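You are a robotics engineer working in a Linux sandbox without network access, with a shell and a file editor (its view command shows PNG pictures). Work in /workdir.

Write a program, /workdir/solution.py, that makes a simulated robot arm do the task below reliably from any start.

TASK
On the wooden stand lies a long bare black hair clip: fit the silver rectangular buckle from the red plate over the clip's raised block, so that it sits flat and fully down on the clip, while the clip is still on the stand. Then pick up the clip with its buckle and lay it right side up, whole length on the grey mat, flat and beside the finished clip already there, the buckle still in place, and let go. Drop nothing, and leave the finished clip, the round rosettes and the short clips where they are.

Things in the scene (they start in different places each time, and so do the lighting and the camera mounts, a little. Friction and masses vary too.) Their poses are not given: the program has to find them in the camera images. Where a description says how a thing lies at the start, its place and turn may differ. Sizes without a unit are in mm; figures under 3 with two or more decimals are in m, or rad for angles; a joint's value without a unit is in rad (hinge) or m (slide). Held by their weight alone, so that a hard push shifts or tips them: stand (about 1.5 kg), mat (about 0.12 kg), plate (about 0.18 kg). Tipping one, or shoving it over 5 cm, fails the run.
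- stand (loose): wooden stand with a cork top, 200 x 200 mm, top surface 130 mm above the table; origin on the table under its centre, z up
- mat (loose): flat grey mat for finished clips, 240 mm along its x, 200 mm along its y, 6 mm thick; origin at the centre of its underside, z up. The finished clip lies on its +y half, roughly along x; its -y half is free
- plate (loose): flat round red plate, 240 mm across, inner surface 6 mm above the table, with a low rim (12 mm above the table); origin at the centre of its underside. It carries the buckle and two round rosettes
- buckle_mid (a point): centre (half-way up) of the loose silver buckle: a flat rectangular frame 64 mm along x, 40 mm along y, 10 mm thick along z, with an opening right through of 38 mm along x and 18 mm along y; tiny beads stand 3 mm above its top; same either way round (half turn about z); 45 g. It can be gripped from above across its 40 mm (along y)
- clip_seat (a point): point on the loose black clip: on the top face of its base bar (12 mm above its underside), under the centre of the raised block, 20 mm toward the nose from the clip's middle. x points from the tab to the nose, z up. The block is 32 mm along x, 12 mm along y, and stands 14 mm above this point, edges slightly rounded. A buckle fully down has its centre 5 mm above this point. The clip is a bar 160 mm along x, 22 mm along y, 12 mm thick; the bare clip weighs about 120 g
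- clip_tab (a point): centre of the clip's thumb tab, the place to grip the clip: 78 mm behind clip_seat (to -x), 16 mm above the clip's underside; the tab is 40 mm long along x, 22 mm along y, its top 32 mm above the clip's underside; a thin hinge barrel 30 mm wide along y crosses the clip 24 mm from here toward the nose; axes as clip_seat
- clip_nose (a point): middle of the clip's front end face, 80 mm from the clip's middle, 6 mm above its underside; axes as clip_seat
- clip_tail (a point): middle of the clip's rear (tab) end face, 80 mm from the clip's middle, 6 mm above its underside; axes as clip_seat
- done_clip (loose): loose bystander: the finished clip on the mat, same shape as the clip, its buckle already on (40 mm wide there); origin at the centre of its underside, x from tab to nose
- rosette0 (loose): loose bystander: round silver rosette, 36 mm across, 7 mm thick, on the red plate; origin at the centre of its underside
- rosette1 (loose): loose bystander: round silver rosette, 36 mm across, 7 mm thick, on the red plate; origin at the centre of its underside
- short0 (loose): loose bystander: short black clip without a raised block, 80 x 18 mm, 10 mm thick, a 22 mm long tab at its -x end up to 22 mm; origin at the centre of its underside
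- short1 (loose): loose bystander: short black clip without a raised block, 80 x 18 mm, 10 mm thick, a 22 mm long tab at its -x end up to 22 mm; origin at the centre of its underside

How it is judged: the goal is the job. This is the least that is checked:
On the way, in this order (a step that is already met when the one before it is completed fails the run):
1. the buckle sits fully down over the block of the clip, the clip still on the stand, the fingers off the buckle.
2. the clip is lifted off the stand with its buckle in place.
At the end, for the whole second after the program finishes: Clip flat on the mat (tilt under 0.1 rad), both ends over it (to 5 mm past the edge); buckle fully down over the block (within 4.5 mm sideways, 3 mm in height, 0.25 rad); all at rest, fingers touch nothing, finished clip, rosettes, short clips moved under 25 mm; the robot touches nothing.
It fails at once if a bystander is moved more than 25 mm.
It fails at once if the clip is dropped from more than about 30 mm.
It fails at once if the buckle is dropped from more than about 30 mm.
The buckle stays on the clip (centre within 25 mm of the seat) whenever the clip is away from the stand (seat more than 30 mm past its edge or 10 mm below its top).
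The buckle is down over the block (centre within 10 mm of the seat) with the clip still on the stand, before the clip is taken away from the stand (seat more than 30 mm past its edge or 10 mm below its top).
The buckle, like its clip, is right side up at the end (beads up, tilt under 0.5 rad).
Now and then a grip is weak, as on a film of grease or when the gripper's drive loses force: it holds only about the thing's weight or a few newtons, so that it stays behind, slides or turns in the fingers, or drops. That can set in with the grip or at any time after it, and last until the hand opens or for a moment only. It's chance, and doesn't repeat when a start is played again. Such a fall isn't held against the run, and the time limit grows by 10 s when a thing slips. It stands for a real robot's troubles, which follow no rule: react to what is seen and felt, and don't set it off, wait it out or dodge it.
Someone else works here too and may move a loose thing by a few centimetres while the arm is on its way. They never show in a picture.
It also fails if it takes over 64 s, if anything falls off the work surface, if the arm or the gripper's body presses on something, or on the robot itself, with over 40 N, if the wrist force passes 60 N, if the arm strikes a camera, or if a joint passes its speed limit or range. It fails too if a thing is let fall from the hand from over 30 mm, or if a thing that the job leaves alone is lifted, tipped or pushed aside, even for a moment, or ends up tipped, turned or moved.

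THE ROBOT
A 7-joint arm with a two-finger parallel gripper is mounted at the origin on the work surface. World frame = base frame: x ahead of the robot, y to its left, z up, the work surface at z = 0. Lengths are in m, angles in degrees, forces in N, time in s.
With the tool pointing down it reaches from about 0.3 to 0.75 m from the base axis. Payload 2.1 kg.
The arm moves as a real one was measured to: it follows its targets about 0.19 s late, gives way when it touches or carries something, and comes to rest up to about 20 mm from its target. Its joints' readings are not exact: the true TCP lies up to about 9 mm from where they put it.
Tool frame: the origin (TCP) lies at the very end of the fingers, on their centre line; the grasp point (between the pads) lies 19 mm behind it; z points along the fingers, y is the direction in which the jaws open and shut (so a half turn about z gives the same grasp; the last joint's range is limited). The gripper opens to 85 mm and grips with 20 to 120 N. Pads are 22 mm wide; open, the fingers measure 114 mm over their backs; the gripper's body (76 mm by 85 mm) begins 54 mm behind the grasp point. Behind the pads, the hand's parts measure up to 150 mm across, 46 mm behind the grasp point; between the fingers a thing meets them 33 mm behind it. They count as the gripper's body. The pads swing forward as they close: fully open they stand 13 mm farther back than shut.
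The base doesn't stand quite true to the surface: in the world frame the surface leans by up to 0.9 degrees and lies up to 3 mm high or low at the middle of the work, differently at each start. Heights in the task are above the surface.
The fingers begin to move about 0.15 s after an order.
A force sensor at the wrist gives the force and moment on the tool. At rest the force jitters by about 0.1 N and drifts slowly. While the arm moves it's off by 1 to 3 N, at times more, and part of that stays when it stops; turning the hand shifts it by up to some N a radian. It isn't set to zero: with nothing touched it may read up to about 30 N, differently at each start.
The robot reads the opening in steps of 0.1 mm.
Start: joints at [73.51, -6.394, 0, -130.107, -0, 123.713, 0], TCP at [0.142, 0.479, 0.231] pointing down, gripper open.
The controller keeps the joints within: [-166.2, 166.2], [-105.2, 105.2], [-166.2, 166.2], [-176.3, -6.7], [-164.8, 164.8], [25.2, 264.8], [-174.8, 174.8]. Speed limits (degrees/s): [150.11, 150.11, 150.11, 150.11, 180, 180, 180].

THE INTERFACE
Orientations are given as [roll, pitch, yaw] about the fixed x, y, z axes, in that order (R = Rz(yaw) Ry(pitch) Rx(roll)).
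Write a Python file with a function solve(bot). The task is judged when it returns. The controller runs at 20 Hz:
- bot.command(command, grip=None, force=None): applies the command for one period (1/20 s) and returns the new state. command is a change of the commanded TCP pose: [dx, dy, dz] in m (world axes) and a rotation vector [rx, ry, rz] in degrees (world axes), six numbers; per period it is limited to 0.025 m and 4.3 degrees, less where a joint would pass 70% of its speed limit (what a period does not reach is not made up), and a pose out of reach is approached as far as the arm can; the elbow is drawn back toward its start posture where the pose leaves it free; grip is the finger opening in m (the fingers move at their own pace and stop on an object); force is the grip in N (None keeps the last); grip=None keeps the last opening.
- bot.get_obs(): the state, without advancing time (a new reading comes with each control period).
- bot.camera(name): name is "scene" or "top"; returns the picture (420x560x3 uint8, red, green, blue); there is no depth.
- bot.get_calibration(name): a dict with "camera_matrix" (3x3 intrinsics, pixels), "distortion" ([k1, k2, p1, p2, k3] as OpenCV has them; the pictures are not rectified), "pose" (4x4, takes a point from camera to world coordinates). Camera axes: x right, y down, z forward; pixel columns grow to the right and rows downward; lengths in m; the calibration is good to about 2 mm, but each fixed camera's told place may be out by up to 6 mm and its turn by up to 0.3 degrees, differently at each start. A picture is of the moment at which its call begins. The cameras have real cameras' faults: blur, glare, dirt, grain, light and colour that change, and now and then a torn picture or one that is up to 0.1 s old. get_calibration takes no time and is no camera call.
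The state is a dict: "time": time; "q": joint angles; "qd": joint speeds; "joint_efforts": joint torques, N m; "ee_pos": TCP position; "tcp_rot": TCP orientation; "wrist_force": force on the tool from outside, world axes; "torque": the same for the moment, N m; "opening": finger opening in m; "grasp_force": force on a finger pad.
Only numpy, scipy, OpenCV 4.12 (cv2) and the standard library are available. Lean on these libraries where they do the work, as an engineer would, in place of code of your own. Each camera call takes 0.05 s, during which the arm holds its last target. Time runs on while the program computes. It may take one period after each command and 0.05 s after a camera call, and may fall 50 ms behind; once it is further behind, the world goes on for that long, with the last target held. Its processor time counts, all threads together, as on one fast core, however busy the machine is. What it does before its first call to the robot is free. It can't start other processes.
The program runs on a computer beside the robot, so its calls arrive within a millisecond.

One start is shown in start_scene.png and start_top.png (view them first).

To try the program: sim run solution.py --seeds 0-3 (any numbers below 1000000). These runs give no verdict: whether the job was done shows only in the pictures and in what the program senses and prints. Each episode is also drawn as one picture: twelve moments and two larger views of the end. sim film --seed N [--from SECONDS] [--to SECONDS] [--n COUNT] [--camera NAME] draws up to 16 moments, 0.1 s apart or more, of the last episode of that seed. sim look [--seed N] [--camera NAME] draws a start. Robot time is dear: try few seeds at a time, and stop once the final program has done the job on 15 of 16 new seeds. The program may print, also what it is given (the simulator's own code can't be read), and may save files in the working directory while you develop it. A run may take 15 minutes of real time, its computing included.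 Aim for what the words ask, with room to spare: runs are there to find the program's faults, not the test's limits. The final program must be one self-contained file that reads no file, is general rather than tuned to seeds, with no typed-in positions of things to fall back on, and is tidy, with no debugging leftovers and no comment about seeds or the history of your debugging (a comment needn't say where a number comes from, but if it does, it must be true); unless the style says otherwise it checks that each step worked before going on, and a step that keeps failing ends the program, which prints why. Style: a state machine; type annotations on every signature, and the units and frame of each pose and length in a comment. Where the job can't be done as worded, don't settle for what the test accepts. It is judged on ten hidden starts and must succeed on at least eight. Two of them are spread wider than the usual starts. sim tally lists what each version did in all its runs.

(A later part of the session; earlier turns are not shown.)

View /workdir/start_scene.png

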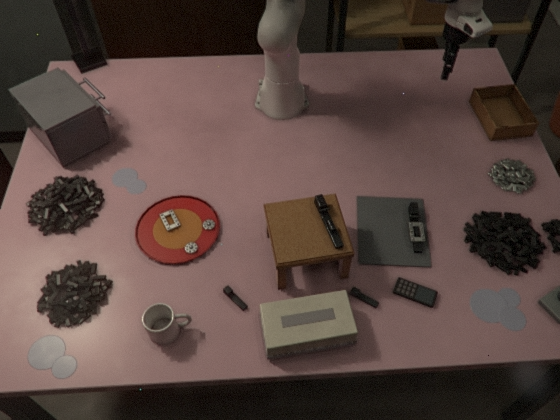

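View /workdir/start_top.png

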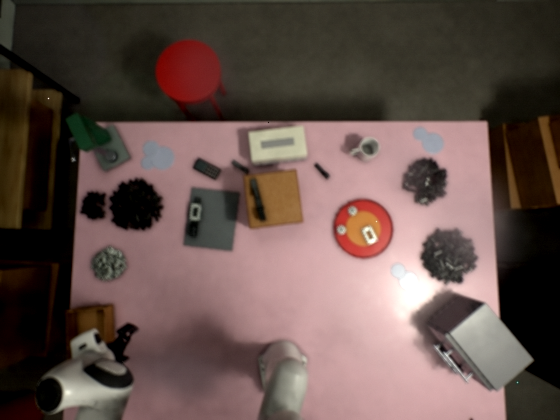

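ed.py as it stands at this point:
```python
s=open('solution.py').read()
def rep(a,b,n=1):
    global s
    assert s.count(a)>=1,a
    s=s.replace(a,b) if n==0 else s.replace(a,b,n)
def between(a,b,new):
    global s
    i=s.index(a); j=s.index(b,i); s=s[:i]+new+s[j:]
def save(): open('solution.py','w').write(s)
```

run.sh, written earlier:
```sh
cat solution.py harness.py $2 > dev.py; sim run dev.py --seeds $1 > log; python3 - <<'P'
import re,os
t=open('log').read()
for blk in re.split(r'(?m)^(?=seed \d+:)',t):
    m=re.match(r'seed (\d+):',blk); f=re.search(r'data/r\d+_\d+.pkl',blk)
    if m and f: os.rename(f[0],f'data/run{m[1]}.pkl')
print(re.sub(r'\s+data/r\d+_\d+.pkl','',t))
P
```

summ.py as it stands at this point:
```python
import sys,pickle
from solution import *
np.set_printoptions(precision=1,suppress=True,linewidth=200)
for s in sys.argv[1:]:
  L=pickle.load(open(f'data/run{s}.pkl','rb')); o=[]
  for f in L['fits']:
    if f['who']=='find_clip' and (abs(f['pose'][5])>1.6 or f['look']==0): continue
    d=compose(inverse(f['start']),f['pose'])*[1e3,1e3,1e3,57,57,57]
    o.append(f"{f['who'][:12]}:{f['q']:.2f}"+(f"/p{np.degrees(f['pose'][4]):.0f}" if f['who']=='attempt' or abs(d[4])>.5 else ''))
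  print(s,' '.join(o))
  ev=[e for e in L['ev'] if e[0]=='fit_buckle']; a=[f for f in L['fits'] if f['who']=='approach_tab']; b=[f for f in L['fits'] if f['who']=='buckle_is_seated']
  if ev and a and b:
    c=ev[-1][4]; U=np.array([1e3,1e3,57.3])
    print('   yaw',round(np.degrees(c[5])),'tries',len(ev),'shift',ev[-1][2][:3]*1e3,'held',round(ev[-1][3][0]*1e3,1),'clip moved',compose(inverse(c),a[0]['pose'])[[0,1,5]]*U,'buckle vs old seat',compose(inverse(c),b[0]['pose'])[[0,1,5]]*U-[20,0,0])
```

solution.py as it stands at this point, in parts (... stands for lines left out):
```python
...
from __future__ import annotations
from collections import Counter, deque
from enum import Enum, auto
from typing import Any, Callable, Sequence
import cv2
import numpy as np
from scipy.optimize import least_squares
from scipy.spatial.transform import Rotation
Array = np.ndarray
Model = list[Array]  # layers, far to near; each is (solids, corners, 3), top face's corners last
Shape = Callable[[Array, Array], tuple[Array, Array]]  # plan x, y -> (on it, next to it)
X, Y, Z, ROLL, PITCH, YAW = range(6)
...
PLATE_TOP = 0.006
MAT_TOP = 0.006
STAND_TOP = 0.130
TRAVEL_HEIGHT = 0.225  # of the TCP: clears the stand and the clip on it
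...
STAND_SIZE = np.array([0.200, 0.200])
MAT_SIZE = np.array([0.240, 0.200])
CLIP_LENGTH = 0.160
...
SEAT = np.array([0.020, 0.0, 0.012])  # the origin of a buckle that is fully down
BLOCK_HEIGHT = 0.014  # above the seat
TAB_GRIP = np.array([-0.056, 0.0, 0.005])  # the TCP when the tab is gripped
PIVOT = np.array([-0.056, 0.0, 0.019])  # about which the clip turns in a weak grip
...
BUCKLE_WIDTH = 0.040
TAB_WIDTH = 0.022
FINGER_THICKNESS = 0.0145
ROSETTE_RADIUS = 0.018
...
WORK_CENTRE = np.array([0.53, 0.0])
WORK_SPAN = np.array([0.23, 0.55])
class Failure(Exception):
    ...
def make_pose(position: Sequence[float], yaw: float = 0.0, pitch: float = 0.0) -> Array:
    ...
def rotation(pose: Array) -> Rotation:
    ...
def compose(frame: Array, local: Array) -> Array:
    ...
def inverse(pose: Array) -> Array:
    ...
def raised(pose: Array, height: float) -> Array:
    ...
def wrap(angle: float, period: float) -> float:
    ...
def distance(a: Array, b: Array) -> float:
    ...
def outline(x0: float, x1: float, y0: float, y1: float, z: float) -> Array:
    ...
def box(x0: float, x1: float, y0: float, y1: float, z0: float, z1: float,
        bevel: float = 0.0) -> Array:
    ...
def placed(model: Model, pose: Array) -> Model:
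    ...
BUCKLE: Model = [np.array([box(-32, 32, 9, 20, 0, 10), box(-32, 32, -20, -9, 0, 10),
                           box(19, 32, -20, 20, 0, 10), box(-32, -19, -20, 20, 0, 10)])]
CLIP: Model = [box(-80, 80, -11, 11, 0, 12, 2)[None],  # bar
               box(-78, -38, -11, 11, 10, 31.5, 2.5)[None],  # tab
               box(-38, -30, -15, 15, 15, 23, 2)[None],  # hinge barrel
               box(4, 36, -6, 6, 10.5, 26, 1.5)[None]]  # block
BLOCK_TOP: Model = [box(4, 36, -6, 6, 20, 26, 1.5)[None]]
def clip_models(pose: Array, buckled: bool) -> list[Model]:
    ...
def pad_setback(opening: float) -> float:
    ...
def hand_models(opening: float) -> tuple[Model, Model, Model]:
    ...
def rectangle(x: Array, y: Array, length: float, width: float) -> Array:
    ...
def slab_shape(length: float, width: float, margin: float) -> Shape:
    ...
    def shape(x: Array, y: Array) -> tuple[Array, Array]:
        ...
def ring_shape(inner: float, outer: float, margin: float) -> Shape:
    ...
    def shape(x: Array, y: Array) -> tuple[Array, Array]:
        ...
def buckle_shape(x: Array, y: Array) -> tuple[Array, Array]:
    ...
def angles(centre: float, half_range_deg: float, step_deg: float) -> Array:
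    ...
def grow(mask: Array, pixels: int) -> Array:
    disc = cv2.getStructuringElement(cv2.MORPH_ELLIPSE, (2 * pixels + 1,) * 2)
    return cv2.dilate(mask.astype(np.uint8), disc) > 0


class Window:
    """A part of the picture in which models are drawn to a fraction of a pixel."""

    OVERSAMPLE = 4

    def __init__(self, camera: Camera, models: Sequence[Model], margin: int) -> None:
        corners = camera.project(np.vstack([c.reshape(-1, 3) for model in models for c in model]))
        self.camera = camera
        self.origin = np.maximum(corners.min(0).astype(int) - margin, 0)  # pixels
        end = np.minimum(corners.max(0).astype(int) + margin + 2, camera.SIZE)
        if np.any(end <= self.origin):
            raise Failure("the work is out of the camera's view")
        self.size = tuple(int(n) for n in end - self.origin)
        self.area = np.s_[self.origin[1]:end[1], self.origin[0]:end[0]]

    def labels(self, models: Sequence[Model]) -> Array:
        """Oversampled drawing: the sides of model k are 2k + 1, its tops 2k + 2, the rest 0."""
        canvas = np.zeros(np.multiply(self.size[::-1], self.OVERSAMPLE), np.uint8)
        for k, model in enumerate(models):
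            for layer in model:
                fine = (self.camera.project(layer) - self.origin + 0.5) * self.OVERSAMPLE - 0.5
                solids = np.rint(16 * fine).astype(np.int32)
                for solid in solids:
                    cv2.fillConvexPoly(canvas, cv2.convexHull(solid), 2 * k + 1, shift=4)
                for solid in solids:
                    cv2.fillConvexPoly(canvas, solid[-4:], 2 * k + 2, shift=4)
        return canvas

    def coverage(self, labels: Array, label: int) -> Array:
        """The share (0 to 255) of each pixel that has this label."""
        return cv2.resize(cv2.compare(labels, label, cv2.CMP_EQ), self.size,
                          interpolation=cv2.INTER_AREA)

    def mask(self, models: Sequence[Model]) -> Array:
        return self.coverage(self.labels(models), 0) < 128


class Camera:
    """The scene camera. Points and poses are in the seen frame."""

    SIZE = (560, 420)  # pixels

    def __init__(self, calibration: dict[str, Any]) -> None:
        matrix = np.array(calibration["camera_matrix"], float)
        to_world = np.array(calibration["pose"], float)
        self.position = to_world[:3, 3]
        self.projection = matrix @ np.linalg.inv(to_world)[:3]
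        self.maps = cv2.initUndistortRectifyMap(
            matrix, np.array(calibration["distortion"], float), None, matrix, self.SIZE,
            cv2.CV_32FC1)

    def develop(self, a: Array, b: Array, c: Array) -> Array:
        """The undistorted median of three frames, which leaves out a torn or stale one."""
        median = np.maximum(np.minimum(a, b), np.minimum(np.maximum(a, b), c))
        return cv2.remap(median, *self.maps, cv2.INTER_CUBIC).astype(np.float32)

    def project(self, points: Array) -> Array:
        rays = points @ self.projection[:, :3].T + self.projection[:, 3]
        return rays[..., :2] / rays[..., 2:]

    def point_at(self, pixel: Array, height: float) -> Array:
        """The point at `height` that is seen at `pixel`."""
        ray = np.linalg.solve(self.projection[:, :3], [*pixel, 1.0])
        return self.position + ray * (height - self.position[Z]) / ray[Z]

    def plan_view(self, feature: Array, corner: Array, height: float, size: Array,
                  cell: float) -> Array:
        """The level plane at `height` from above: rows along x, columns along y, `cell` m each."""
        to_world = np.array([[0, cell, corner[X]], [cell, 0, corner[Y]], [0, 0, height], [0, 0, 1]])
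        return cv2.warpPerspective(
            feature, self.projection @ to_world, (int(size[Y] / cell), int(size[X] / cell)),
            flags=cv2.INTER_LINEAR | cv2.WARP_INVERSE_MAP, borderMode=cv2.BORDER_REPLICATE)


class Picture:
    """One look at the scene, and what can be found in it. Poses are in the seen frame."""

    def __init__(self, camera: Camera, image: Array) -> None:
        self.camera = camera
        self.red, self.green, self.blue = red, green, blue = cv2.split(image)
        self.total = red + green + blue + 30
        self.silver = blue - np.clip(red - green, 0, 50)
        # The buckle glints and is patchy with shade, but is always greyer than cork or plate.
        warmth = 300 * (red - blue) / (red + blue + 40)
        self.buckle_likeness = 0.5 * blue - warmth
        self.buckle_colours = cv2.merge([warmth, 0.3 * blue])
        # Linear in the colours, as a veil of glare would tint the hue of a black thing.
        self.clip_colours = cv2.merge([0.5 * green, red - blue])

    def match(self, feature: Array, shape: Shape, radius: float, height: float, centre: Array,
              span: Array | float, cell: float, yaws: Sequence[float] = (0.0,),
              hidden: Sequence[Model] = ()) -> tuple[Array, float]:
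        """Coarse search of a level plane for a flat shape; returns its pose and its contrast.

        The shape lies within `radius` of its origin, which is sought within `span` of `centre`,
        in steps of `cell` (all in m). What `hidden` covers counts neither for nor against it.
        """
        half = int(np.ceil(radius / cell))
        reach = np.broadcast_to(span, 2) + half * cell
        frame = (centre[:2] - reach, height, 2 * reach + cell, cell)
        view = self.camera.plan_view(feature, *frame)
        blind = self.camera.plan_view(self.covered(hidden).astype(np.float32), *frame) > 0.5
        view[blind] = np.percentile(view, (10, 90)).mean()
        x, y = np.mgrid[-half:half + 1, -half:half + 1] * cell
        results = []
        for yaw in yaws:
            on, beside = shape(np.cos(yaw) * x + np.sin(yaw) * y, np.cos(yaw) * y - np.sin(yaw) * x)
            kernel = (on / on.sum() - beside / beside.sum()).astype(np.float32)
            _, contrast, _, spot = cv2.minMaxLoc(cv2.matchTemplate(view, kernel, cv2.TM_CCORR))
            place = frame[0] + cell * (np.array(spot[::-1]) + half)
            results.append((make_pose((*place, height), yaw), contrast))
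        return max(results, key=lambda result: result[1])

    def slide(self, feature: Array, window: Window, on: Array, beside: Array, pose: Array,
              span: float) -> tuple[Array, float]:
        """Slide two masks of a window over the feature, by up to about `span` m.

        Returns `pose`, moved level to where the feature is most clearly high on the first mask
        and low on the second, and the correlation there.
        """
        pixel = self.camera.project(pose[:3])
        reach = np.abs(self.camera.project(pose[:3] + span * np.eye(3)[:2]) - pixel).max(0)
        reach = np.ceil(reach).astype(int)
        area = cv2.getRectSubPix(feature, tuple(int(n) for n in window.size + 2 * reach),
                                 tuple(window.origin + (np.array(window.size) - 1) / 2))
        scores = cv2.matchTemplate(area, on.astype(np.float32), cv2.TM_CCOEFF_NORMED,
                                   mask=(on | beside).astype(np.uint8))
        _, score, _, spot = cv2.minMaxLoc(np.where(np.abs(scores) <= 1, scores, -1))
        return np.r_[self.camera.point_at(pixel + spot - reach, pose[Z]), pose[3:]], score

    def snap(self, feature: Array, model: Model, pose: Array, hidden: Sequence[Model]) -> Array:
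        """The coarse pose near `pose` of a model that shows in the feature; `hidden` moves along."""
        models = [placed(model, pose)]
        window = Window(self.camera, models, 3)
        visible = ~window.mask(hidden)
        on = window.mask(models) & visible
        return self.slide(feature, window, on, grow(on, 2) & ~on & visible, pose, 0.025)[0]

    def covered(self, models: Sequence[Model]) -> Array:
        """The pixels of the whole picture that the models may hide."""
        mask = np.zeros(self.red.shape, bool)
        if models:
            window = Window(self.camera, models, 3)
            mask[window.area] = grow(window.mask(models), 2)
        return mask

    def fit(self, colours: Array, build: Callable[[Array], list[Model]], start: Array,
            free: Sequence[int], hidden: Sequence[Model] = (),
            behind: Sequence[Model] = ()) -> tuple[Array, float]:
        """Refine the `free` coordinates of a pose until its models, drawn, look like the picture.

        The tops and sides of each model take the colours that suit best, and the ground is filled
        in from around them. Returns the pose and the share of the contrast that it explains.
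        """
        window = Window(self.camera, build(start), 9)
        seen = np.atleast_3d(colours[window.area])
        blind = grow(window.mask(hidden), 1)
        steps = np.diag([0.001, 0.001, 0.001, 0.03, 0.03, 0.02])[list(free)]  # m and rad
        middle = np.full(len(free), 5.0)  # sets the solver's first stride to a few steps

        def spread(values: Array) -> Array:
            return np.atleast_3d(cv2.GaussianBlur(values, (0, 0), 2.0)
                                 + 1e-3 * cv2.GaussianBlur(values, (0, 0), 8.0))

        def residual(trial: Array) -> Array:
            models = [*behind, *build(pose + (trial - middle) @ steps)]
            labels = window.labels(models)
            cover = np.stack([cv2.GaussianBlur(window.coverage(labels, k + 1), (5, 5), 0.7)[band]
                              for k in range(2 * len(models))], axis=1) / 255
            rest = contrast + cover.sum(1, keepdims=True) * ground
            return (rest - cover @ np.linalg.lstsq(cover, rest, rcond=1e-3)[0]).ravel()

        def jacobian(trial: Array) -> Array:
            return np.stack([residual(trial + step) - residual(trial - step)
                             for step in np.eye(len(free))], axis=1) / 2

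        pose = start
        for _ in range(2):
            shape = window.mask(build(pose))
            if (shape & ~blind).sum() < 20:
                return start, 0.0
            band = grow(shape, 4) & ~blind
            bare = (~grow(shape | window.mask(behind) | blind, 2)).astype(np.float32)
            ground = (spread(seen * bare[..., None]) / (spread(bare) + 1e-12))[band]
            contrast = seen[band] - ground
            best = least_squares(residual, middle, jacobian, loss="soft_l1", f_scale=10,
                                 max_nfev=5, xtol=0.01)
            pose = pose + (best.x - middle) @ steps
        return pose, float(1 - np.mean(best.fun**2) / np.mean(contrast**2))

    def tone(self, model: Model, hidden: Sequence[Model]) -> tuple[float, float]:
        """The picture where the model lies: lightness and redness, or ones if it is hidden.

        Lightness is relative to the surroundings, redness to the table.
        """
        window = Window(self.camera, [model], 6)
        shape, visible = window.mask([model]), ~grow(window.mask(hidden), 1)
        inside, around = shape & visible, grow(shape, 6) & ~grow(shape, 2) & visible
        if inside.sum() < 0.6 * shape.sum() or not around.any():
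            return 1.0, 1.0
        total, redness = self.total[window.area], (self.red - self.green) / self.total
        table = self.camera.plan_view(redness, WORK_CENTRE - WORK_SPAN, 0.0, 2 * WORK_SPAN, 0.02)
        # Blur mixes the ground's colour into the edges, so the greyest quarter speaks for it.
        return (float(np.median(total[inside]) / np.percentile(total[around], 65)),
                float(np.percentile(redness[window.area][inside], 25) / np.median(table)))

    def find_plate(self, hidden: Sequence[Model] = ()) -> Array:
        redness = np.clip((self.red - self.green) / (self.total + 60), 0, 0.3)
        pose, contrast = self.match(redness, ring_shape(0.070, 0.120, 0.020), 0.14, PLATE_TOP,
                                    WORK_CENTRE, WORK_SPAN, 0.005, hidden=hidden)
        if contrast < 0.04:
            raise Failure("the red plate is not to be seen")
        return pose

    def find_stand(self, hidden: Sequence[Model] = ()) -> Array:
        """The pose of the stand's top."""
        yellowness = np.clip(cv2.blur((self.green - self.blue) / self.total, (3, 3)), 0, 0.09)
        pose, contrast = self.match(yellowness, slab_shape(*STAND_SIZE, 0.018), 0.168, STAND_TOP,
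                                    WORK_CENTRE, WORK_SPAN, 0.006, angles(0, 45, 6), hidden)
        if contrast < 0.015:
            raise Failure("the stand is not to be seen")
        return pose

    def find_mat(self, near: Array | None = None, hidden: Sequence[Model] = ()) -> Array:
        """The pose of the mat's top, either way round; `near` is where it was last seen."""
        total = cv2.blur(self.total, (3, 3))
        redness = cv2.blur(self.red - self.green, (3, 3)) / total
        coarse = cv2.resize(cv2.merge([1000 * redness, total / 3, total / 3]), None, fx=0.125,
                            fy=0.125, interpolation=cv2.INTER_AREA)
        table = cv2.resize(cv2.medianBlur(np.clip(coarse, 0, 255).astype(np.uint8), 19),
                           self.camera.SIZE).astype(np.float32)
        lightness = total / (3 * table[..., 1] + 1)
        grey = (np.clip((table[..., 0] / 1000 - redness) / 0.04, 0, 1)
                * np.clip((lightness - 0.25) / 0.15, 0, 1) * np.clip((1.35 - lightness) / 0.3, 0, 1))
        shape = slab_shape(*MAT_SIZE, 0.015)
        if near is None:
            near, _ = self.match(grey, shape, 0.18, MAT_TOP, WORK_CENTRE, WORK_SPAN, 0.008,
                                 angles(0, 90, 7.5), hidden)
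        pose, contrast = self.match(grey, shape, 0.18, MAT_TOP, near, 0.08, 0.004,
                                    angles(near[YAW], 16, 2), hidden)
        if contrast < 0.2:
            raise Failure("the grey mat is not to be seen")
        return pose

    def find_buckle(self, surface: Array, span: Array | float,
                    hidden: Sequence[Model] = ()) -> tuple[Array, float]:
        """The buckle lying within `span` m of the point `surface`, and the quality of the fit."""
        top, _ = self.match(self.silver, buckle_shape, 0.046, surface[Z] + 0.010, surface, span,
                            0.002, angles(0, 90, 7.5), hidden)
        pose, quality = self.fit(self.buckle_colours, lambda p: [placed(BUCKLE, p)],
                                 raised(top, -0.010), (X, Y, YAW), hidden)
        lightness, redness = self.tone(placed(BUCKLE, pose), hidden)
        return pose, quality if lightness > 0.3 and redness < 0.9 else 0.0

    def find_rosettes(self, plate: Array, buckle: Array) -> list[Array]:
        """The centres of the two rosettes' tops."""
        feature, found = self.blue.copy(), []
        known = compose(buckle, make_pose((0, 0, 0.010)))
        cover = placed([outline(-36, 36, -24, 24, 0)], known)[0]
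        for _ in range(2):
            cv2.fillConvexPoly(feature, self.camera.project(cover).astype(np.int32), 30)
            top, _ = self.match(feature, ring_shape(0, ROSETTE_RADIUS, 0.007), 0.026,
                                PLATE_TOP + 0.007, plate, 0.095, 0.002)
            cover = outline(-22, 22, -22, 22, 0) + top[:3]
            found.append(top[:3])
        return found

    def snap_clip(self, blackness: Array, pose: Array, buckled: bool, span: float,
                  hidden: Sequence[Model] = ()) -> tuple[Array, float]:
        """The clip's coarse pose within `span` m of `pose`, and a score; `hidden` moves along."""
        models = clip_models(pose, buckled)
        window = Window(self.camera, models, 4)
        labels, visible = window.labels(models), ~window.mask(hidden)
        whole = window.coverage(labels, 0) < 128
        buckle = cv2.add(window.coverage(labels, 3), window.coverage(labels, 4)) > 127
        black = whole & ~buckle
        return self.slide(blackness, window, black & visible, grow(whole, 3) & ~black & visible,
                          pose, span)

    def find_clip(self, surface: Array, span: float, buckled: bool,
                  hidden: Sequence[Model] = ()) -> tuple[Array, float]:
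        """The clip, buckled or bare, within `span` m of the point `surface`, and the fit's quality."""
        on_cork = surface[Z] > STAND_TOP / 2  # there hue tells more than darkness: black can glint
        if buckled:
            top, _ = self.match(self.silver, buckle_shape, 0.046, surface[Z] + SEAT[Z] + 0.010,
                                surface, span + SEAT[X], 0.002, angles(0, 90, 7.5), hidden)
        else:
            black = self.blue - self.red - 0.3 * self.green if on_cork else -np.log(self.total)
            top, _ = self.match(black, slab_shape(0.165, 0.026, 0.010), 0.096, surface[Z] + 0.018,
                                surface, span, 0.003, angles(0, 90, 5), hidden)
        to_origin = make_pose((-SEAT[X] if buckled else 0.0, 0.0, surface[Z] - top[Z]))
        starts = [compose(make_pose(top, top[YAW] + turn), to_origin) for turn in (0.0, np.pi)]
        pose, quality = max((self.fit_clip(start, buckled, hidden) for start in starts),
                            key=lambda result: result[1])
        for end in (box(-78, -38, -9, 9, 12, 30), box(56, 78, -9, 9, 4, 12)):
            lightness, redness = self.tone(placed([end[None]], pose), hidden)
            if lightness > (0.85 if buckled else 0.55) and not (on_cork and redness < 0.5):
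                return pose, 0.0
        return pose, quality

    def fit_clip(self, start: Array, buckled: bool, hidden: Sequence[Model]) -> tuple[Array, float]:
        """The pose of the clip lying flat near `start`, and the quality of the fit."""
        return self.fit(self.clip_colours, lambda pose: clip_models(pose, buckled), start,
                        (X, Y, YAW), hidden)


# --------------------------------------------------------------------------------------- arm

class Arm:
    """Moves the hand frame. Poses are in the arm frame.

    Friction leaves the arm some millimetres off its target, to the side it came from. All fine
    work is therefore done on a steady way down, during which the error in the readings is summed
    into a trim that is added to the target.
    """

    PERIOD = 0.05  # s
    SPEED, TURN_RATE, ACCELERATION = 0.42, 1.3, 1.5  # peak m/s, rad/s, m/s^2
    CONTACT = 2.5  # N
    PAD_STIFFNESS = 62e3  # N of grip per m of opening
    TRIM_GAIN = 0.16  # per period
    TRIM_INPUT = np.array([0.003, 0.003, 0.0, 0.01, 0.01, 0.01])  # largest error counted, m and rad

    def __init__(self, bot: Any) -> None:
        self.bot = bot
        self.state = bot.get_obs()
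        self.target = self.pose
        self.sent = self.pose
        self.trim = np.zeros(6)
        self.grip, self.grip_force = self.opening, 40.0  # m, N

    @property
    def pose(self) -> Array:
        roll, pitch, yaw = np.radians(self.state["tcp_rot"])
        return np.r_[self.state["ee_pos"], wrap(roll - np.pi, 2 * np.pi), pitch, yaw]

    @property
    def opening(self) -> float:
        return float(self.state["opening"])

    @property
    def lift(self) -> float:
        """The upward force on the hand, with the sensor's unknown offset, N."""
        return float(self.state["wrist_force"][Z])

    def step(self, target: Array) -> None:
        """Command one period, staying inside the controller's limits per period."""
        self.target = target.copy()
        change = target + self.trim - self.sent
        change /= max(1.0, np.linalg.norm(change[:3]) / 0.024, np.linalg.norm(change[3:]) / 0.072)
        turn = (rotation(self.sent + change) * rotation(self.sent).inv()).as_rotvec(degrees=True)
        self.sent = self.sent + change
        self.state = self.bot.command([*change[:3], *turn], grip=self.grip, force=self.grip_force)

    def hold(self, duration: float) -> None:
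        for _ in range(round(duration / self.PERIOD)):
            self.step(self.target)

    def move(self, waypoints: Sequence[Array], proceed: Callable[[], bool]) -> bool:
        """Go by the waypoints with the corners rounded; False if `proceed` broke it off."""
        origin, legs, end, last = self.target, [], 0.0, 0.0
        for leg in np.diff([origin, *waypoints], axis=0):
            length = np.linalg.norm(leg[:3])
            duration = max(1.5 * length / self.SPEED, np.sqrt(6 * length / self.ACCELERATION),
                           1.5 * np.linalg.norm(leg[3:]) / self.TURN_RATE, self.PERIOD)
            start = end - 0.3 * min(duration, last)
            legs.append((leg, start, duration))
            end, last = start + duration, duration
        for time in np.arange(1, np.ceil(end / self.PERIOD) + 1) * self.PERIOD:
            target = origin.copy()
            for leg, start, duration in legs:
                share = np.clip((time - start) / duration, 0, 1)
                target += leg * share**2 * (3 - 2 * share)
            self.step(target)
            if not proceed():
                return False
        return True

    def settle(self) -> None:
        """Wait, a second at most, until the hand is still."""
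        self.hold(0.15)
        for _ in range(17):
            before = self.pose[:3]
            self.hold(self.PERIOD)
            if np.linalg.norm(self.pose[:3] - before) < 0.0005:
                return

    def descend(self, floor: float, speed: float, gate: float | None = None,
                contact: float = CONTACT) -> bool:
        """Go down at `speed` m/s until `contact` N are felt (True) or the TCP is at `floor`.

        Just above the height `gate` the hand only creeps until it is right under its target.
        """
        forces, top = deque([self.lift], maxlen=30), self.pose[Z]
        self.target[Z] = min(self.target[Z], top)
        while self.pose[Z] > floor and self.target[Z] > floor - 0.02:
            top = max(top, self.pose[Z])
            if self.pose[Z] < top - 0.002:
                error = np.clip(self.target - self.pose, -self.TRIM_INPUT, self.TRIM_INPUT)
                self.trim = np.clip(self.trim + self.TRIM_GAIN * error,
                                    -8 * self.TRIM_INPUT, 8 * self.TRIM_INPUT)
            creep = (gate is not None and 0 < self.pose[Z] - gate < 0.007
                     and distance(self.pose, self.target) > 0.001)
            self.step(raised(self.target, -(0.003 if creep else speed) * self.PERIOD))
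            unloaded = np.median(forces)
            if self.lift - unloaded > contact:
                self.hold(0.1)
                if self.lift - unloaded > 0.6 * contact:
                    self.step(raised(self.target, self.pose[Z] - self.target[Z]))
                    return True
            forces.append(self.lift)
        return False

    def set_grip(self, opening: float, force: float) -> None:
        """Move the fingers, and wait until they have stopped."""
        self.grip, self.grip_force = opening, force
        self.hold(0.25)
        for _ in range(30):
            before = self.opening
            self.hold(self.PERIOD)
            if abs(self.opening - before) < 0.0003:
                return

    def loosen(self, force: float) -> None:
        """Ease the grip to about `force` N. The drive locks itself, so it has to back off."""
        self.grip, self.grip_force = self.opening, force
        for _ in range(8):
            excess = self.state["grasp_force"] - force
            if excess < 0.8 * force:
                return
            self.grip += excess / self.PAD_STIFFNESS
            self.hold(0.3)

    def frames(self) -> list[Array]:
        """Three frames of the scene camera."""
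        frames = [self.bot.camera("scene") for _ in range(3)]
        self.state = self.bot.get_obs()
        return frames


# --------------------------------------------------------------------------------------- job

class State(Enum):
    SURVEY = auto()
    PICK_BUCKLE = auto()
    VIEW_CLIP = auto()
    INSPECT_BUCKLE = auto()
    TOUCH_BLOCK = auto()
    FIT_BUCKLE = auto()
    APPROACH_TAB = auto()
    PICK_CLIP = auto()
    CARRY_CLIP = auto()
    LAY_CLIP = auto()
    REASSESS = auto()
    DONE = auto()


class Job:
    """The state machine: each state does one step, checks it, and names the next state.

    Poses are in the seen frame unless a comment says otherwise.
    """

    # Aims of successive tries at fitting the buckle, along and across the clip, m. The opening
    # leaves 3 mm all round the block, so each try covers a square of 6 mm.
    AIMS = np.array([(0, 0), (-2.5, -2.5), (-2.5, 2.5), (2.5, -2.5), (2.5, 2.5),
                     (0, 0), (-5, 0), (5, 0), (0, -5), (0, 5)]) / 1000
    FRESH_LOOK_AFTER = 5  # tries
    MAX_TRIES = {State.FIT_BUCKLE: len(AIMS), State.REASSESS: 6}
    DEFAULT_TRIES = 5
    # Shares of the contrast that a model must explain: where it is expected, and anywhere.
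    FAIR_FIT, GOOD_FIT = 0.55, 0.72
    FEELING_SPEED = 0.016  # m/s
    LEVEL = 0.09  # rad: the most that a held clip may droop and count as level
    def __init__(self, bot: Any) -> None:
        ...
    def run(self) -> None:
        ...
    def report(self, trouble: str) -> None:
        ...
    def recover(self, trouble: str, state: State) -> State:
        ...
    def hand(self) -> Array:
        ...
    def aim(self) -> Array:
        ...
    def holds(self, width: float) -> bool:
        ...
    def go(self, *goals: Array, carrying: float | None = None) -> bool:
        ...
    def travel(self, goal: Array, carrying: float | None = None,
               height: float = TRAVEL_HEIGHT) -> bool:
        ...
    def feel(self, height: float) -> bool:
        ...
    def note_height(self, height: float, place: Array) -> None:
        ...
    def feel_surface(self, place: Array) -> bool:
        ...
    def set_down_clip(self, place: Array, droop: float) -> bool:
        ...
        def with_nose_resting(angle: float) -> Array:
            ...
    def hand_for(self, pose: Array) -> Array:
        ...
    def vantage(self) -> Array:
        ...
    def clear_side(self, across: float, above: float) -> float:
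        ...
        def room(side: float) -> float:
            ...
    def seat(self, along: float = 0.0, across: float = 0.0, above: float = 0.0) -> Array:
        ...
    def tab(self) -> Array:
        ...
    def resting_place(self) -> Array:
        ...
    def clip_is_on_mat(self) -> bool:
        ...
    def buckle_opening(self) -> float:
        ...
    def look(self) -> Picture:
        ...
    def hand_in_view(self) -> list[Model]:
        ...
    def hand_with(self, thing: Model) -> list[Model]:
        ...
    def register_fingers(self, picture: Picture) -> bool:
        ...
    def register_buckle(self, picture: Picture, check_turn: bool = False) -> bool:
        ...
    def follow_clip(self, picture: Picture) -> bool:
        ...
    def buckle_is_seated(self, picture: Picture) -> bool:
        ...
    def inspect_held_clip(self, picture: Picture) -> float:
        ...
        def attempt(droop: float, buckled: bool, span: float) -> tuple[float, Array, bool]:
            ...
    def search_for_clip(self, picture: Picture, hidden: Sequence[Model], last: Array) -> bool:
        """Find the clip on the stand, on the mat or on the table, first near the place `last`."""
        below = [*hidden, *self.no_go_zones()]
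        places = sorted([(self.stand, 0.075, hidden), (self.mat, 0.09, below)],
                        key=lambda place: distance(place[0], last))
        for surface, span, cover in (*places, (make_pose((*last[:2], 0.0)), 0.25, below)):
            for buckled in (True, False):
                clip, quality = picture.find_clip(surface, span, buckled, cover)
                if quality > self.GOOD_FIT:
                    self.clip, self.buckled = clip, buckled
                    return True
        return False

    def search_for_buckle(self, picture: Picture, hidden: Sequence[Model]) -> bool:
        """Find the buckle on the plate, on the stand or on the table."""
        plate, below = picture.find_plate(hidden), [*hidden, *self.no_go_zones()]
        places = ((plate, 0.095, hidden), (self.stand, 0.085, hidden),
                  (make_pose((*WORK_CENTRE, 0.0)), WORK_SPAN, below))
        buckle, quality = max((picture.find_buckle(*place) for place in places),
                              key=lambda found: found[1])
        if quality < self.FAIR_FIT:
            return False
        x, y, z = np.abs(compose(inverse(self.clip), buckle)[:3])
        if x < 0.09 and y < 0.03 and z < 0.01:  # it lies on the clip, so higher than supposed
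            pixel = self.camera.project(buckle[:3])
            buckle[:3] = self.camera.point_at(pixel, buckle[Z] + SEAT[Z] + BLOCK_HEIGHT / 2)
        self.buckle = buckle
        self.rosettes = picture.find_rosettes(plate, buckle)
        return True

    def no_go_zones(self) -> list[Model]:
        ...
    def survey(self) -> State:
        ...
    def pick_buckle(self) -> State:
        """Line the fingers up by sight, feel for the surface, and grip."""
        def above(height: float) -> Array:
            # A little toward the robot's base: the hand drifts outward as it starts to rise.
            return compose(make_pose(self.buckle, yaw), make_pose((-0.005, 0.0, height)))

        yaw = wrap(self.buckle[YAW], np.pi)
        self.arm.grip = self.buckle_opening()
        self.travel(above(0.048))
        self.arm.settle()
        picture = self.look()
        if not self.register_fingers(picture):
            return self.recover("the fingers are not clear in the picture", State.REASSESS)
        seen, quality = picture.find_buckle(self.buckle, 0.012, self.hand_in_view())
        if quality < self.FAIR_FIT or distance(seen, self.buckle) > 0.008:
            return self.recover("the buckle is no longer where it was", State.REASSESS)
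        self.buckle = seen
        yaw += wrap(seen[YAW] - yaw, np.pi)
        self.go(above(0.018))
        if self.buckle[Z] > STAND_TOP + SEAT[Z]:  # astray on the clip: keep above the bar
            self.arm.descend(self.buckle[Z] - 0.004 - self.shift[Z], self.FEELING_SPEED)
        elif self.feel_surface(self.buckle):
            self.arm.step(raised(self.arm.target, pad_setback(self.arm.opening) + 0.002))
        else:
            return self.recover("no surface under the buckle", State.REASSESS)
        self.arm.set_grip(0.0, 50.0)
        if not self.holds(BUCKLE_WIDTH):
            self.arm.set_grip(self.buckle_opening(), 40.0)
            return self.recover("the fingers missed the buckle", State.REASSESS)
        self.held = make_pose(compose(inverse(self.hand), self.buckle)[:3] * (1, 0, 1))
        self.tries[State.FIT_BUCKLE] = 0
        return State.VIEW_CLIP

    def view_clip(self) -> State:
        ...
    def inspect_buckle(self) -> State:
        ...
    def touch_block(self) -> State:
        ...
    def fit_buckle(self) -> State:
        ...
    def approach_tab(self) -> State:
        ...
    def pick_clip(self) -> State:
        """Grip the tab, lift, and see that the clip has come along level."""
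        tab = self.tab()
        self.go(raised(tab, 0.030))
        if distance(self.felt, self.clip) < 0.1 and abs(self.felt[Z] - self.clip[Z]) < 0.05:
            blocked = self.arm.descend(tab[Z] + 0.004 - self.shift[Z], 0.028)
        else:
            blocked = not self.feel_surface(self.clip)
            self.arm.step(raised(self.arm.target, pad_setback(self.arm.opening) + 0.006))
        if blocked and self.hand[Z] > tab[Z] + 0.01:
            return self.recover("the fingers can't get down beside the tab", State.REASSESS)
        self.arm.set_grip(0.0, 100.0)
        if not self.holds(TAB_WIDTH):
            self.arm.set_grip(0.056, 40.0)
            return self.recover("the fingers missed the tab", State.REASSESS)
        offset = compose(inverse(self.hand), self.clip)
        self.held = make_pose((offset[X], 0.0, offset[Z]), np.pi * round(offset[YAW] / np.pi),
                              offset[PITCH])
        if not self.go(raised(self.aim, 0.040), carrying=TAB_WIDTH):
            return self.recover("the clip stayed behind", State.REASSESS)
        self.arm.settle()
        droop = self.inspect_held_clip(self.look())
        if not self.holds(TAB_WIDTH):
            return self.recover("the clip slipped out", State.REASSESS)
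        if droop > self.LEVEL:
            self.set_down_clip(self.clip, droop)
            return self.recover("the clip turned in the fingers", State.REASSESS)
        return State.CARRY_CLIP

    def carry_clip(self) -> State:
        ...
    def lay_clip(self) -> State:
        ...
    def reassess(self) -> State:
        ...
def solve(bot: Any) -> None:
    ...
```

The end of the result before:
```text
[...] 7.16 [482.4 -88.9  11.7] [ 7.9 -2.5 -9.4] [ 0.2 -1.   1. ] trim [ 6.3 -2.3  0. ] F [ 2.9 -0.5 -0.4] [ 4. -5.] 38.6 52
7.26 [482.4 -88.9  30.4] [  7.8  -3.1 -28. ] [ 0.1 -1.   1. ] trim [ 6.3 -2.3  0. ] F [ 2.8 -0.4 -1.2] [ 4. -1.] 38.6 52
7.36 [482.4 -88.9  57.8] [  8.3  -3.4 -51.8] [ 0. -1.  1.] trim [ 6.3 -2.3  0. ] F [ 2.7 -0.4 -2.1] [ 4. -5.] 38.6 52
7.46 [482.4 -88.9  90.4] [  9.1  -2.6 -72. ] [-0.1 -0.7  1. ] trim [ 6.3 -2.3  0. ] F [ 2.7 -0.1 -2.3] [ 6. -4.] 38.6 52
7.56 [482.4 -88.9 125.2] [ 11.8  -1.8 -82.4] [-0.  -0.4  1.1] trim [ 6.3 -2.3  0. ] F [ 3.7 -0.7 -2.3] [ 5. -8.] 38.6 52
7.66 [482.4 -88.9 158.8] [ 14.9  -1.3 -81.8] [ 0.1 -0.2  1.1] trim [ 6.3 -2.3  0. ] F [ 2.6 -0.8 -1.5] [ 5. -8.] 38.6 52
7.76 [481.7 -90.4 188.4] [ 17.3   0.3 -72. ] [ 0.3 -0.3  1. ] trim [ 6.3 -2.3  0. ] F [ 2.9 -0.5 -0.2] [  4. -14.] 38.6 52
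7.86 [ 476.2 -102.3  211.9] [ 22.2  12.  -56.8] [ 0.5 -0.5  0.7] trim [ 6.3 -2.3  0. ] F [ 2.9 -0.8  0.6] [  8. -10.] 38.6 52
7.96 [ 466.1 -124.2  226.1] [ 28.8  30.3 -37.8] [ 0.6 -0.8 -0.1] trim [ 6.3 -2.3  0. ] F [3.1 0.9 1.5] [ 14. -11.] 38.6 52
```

```bash
cd /workdir && cat > p.py <<'E'
from ed import *
rep('''    def set_grip(self, opening''','''    def back_off(self, height: float) -> None:
        """Rise by `height` m from a touch, and wait until that is nearly done."""
        goal = self.pose[Z] + height
        self.step(raised(self.target, height))
        for _ in range(14):
            if self.pose[Z] > goal - 0.0025:
                return
            self.step(raised(self.target, 0.0001))

    def set_grip(self, opening''')
rep('''            self.arm.step(raised(self.arm.target, pad_setback(self.arm.opening) + 0.002))''',
'''            # The pads swing forward as they close, and would drag the plate if they touched it.
            self.arm.back_off(pad_setback(self.arm.opening) + 0.002)''')
rep('''self.arm.step(raised(self.arm.target, pad_setback(self.arm.opening) + 0.006))''','''self.arm.back_off(pad_setback(self.arm.opening) + 0.006)''')
between('''        below = [*hidden, *self.no_go_zones()]
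        places = sorted''','''    def search_for_buckle''','''        below = [*hidden, *self.no_go_zones()]
        places = sorted([(self.stand, 0.075, hidden, self.GOOD_FIT),
                         (self.mat, 0.09, below, self.GOOD_FIT)],
                        key=lambda place: distance(place[0], last))
        places.append((make_pose((*last[:2], 0.0)), 0.25, below, self.SURE_FIT))
        for surface, span, cover, needed in places:
            for buckled in (True, False):
                clip, quality = picture.find_clip(surface, span, buckled, cover)
                x, y = compose(inverse(compose(self.mat, self.finished)), clip)[:2]
                if quality > needed and not rectangle(x, y, CLIP_LENGTH, 2 * BUCKLE_WIDTH):
                    self.clip, self.buckled = clip, buckled
                    return True
        return False

''')
rep('''    # Shares of the contrast that a model must explain: where it is expected, and anywhere.
    FAIR_FIT, GOOD_FIT = 0.55, 0.72''','''    # Shares of the contrast that a model must explain; the wider the search, the more.
    FAIR_FIT, GOOD_FIT, SURE_FIT = 0.55, 0.72, 0.84''')
rep('''        self.silver = blue''','''        self.silver = blue''')
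save()
E
python3 p.py; sed -i "s/if f\['who'\]=='find_clip' and (abs(f\['pose'\]\[5\])>1.6 or f\['look'\]==0): continue/if f['who']=='fit_clip' and (abs(f['pose'][5])>1.6 or f['look']==0): continue/" summ.py
python3 - <<'E'
s=open('summ.py').read()
s=s.replace("a=[f for f in L['fits'] if f['who']=='approach_tab']; b=[f for f in L['fits'] if f['who']=='buckle_is_seated']","b=[f for f in L['fits'] if f['who']=='buckle_is_seated']; a=[f for f in L['fits'] if b and f['look']==b[0]['look'] and f['who']=='fit_clip']")
open('summ.py','w').write(s)
E
bash run.sh 6-9; python3 summ.py 6 7 8 9; sim tally | tail -2
```

```text
seed 6: ran (34.81 s, 0.91 s of it while the program computed)
  peaks (forces smoothed over 0.04 s; joint_speed as a share of its limit): {'wrist_N': 7.36, 'joint_speed': 0.4}
  printed:
    Done: the clip lies on the mat with its buckle on.
    survey@0.0 pick_buckle@0.1 view_clip@7.9 touch_block@11.7 fit_buckle@14.7 approach_tab@19.0 pick_clip@20.5 carry_clip@23.5 lay_clip@25.7 reassess@31.0
seed 7: ran (34.47 s, 1.12 s of it while the program computed)
  peaks (forces smoothed over 0.04 s; joint_speed as a share of its limit): {'wrist_N': 9.06, 'joint_speed': 0.47}
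  printed:
    Done: the clip lies on the mat with its buckle on.
    survey@0.0 pick_buckle@0.1 view_clip@7.6 touch_block@10.6 fit_buckle@13.4 approach_tab@17.0 pick_clip@18.4 carry_clip@21.4 lay_clip@24.9 reassess@30.4
seed 8: ran (37.25 s, 1.3 s of it while the program computed)
  peaks (forces smoothed over 0.04 s; joint_speed as a share of its limit): {'wrist_N': 9.19, 'joint_speed': 0.48}
  printed:
    4.8 s: the buckle is no longer where it was
    Done: the clip lies on the mat with its buckle on.
    survey@0.0 pick_buckle@0.1 reassess@4.8 pick_buckle@7.0 view_clip@12.7 touch_block@15.2 fit_buckle@18.6 approach_tab@22.1 pick_clip@23.4 carry_clip@26.5 lay_clip@28.0 reassess@33.6
seed 9: ran (33.83 s, 1.08 s of it while the program computed)
  peaks (forces smoothed over 0.04 s; joint_speed as a share of its limit): {'wrist_N': 12.07, 'joint_speed': 0.6}
  printed:
    Done: the clip lies on the mat with its buckle on.
    survey@0.0 pick_buckle@0.1 view_clip@7.1 touch_block@9.6 fit_buckle@13.3 approach_tab@17.6 pick_clip@18.9 carry_clip@22.0 lay_clip@25.0 reassess@30.0
seed 6 drawn, picture: /workdir/pics/film_29_6.png
seed 7 drawn, picture: /workdir/pics/film_29_7.png
seed 8 drawn, picture: /workdir/pics/film_29_8.png
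seed 9 drawn, picture: /workdir/pics/film_29_9.png
4 run

6 find_buckle:0.99 register_fin:0.74 find_buckle:0.98 fit_clip:0.97 register_buc:0.93 <genexpr>:0.96 <genexpr>:0.97 register_buc:0.95 <genexpr>:0.94 <genexpr>:0.96 fit_clip:0.95 buckle_is_se:0.98 attempt:0.95/p-1 attempt:0.95/p-1 attempt:0.85/p1 attempt:0.85/p1 fit_clip:0.90
   yaw -29 tries 1 shift [-9.6  7.1 -4.3] held 6.7 clip moved [0.4 0.2 0. ] buckle vs old seat [-0.4  1.1  0.3]
7 find_buckle:0.97 register_fin:0.90 find_buckle:0.96 fit_clip:0.96 register_buc:0.92 <genexpr>:0.96 <genexpr>:0.96 register_buc:0.96 <genexpr>:0.96 <genexpr>:0.96 fit_clip:0.93 buckle_is_se:0.95 attempt:0.91/p-1 attempt:0.91/p-1 attempt:0.84/p-6 attempt:0.84/p-5 fit_clip:0.91
   yaw 41 tries 1 shift [-17.8   7.2 -11.8] held 2.8 clip moved [0. 0. 0.] buckle vs old seat [-0.   3.2 -1.6]
8 find_buckle:0.98 register_fin:0.78 find_buckle:0.97 fit_clip:0.61 fit_clip:0.97 find_buckle:0.98 find_buckle:0.71 find_buckle:0.98 register_fin:0.86 find_buckle:0.98 fit_clip:0.97 register_buc:0.94 <genexpr>:0.98 <genexpr>:0.98 register_buc:0.94 <genexpr>:0.97 <genexpr>:0.97 fit_clip:0.96 buckle_is_se:0.98 attempt:0.97/p-1 attempt:0.97/p-1 attempt:0.83/p-0 attempt:0.84/p0 fit_clip:0.89
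   yaw -17 tries 1 shift [13.1  3.9 -0.6] held -0.1 clip moved [ 1.4 -0.2 -0.1] buckle vs old seat [ 2.4 -0.7  0.8]
9 find_buckle:0.97 register_fin:0.80 find_buckle:0.97 fit_clip:0.95 register_buc:0.81 <genexpr>:0.96 <genexpr>:0.97 register_buc:0.86 <genexpr>:0.94 <genexpr>:0.94 fit_clip:0.91 buckle_is_se:0.86 attempt:0.90/p4 attempt:0.90/p4 attempt:0.92/p4 attempt:0.92/p4 fit_clip:0.91
   yaw 23 tries 1 shift [-4.2  6.7  1.8] held 2.9 clip moved [-0.8  0.5  0.2] buckle vs old seat [-2.5  4.9  5.5]
version 8, dev.py: 4 runs, on seeds 6-9; peak wrist force 12 N, highest fall 4 mm, largest shift of a thing to be left alone 6 mm
The program as it stands hasn't run.
```

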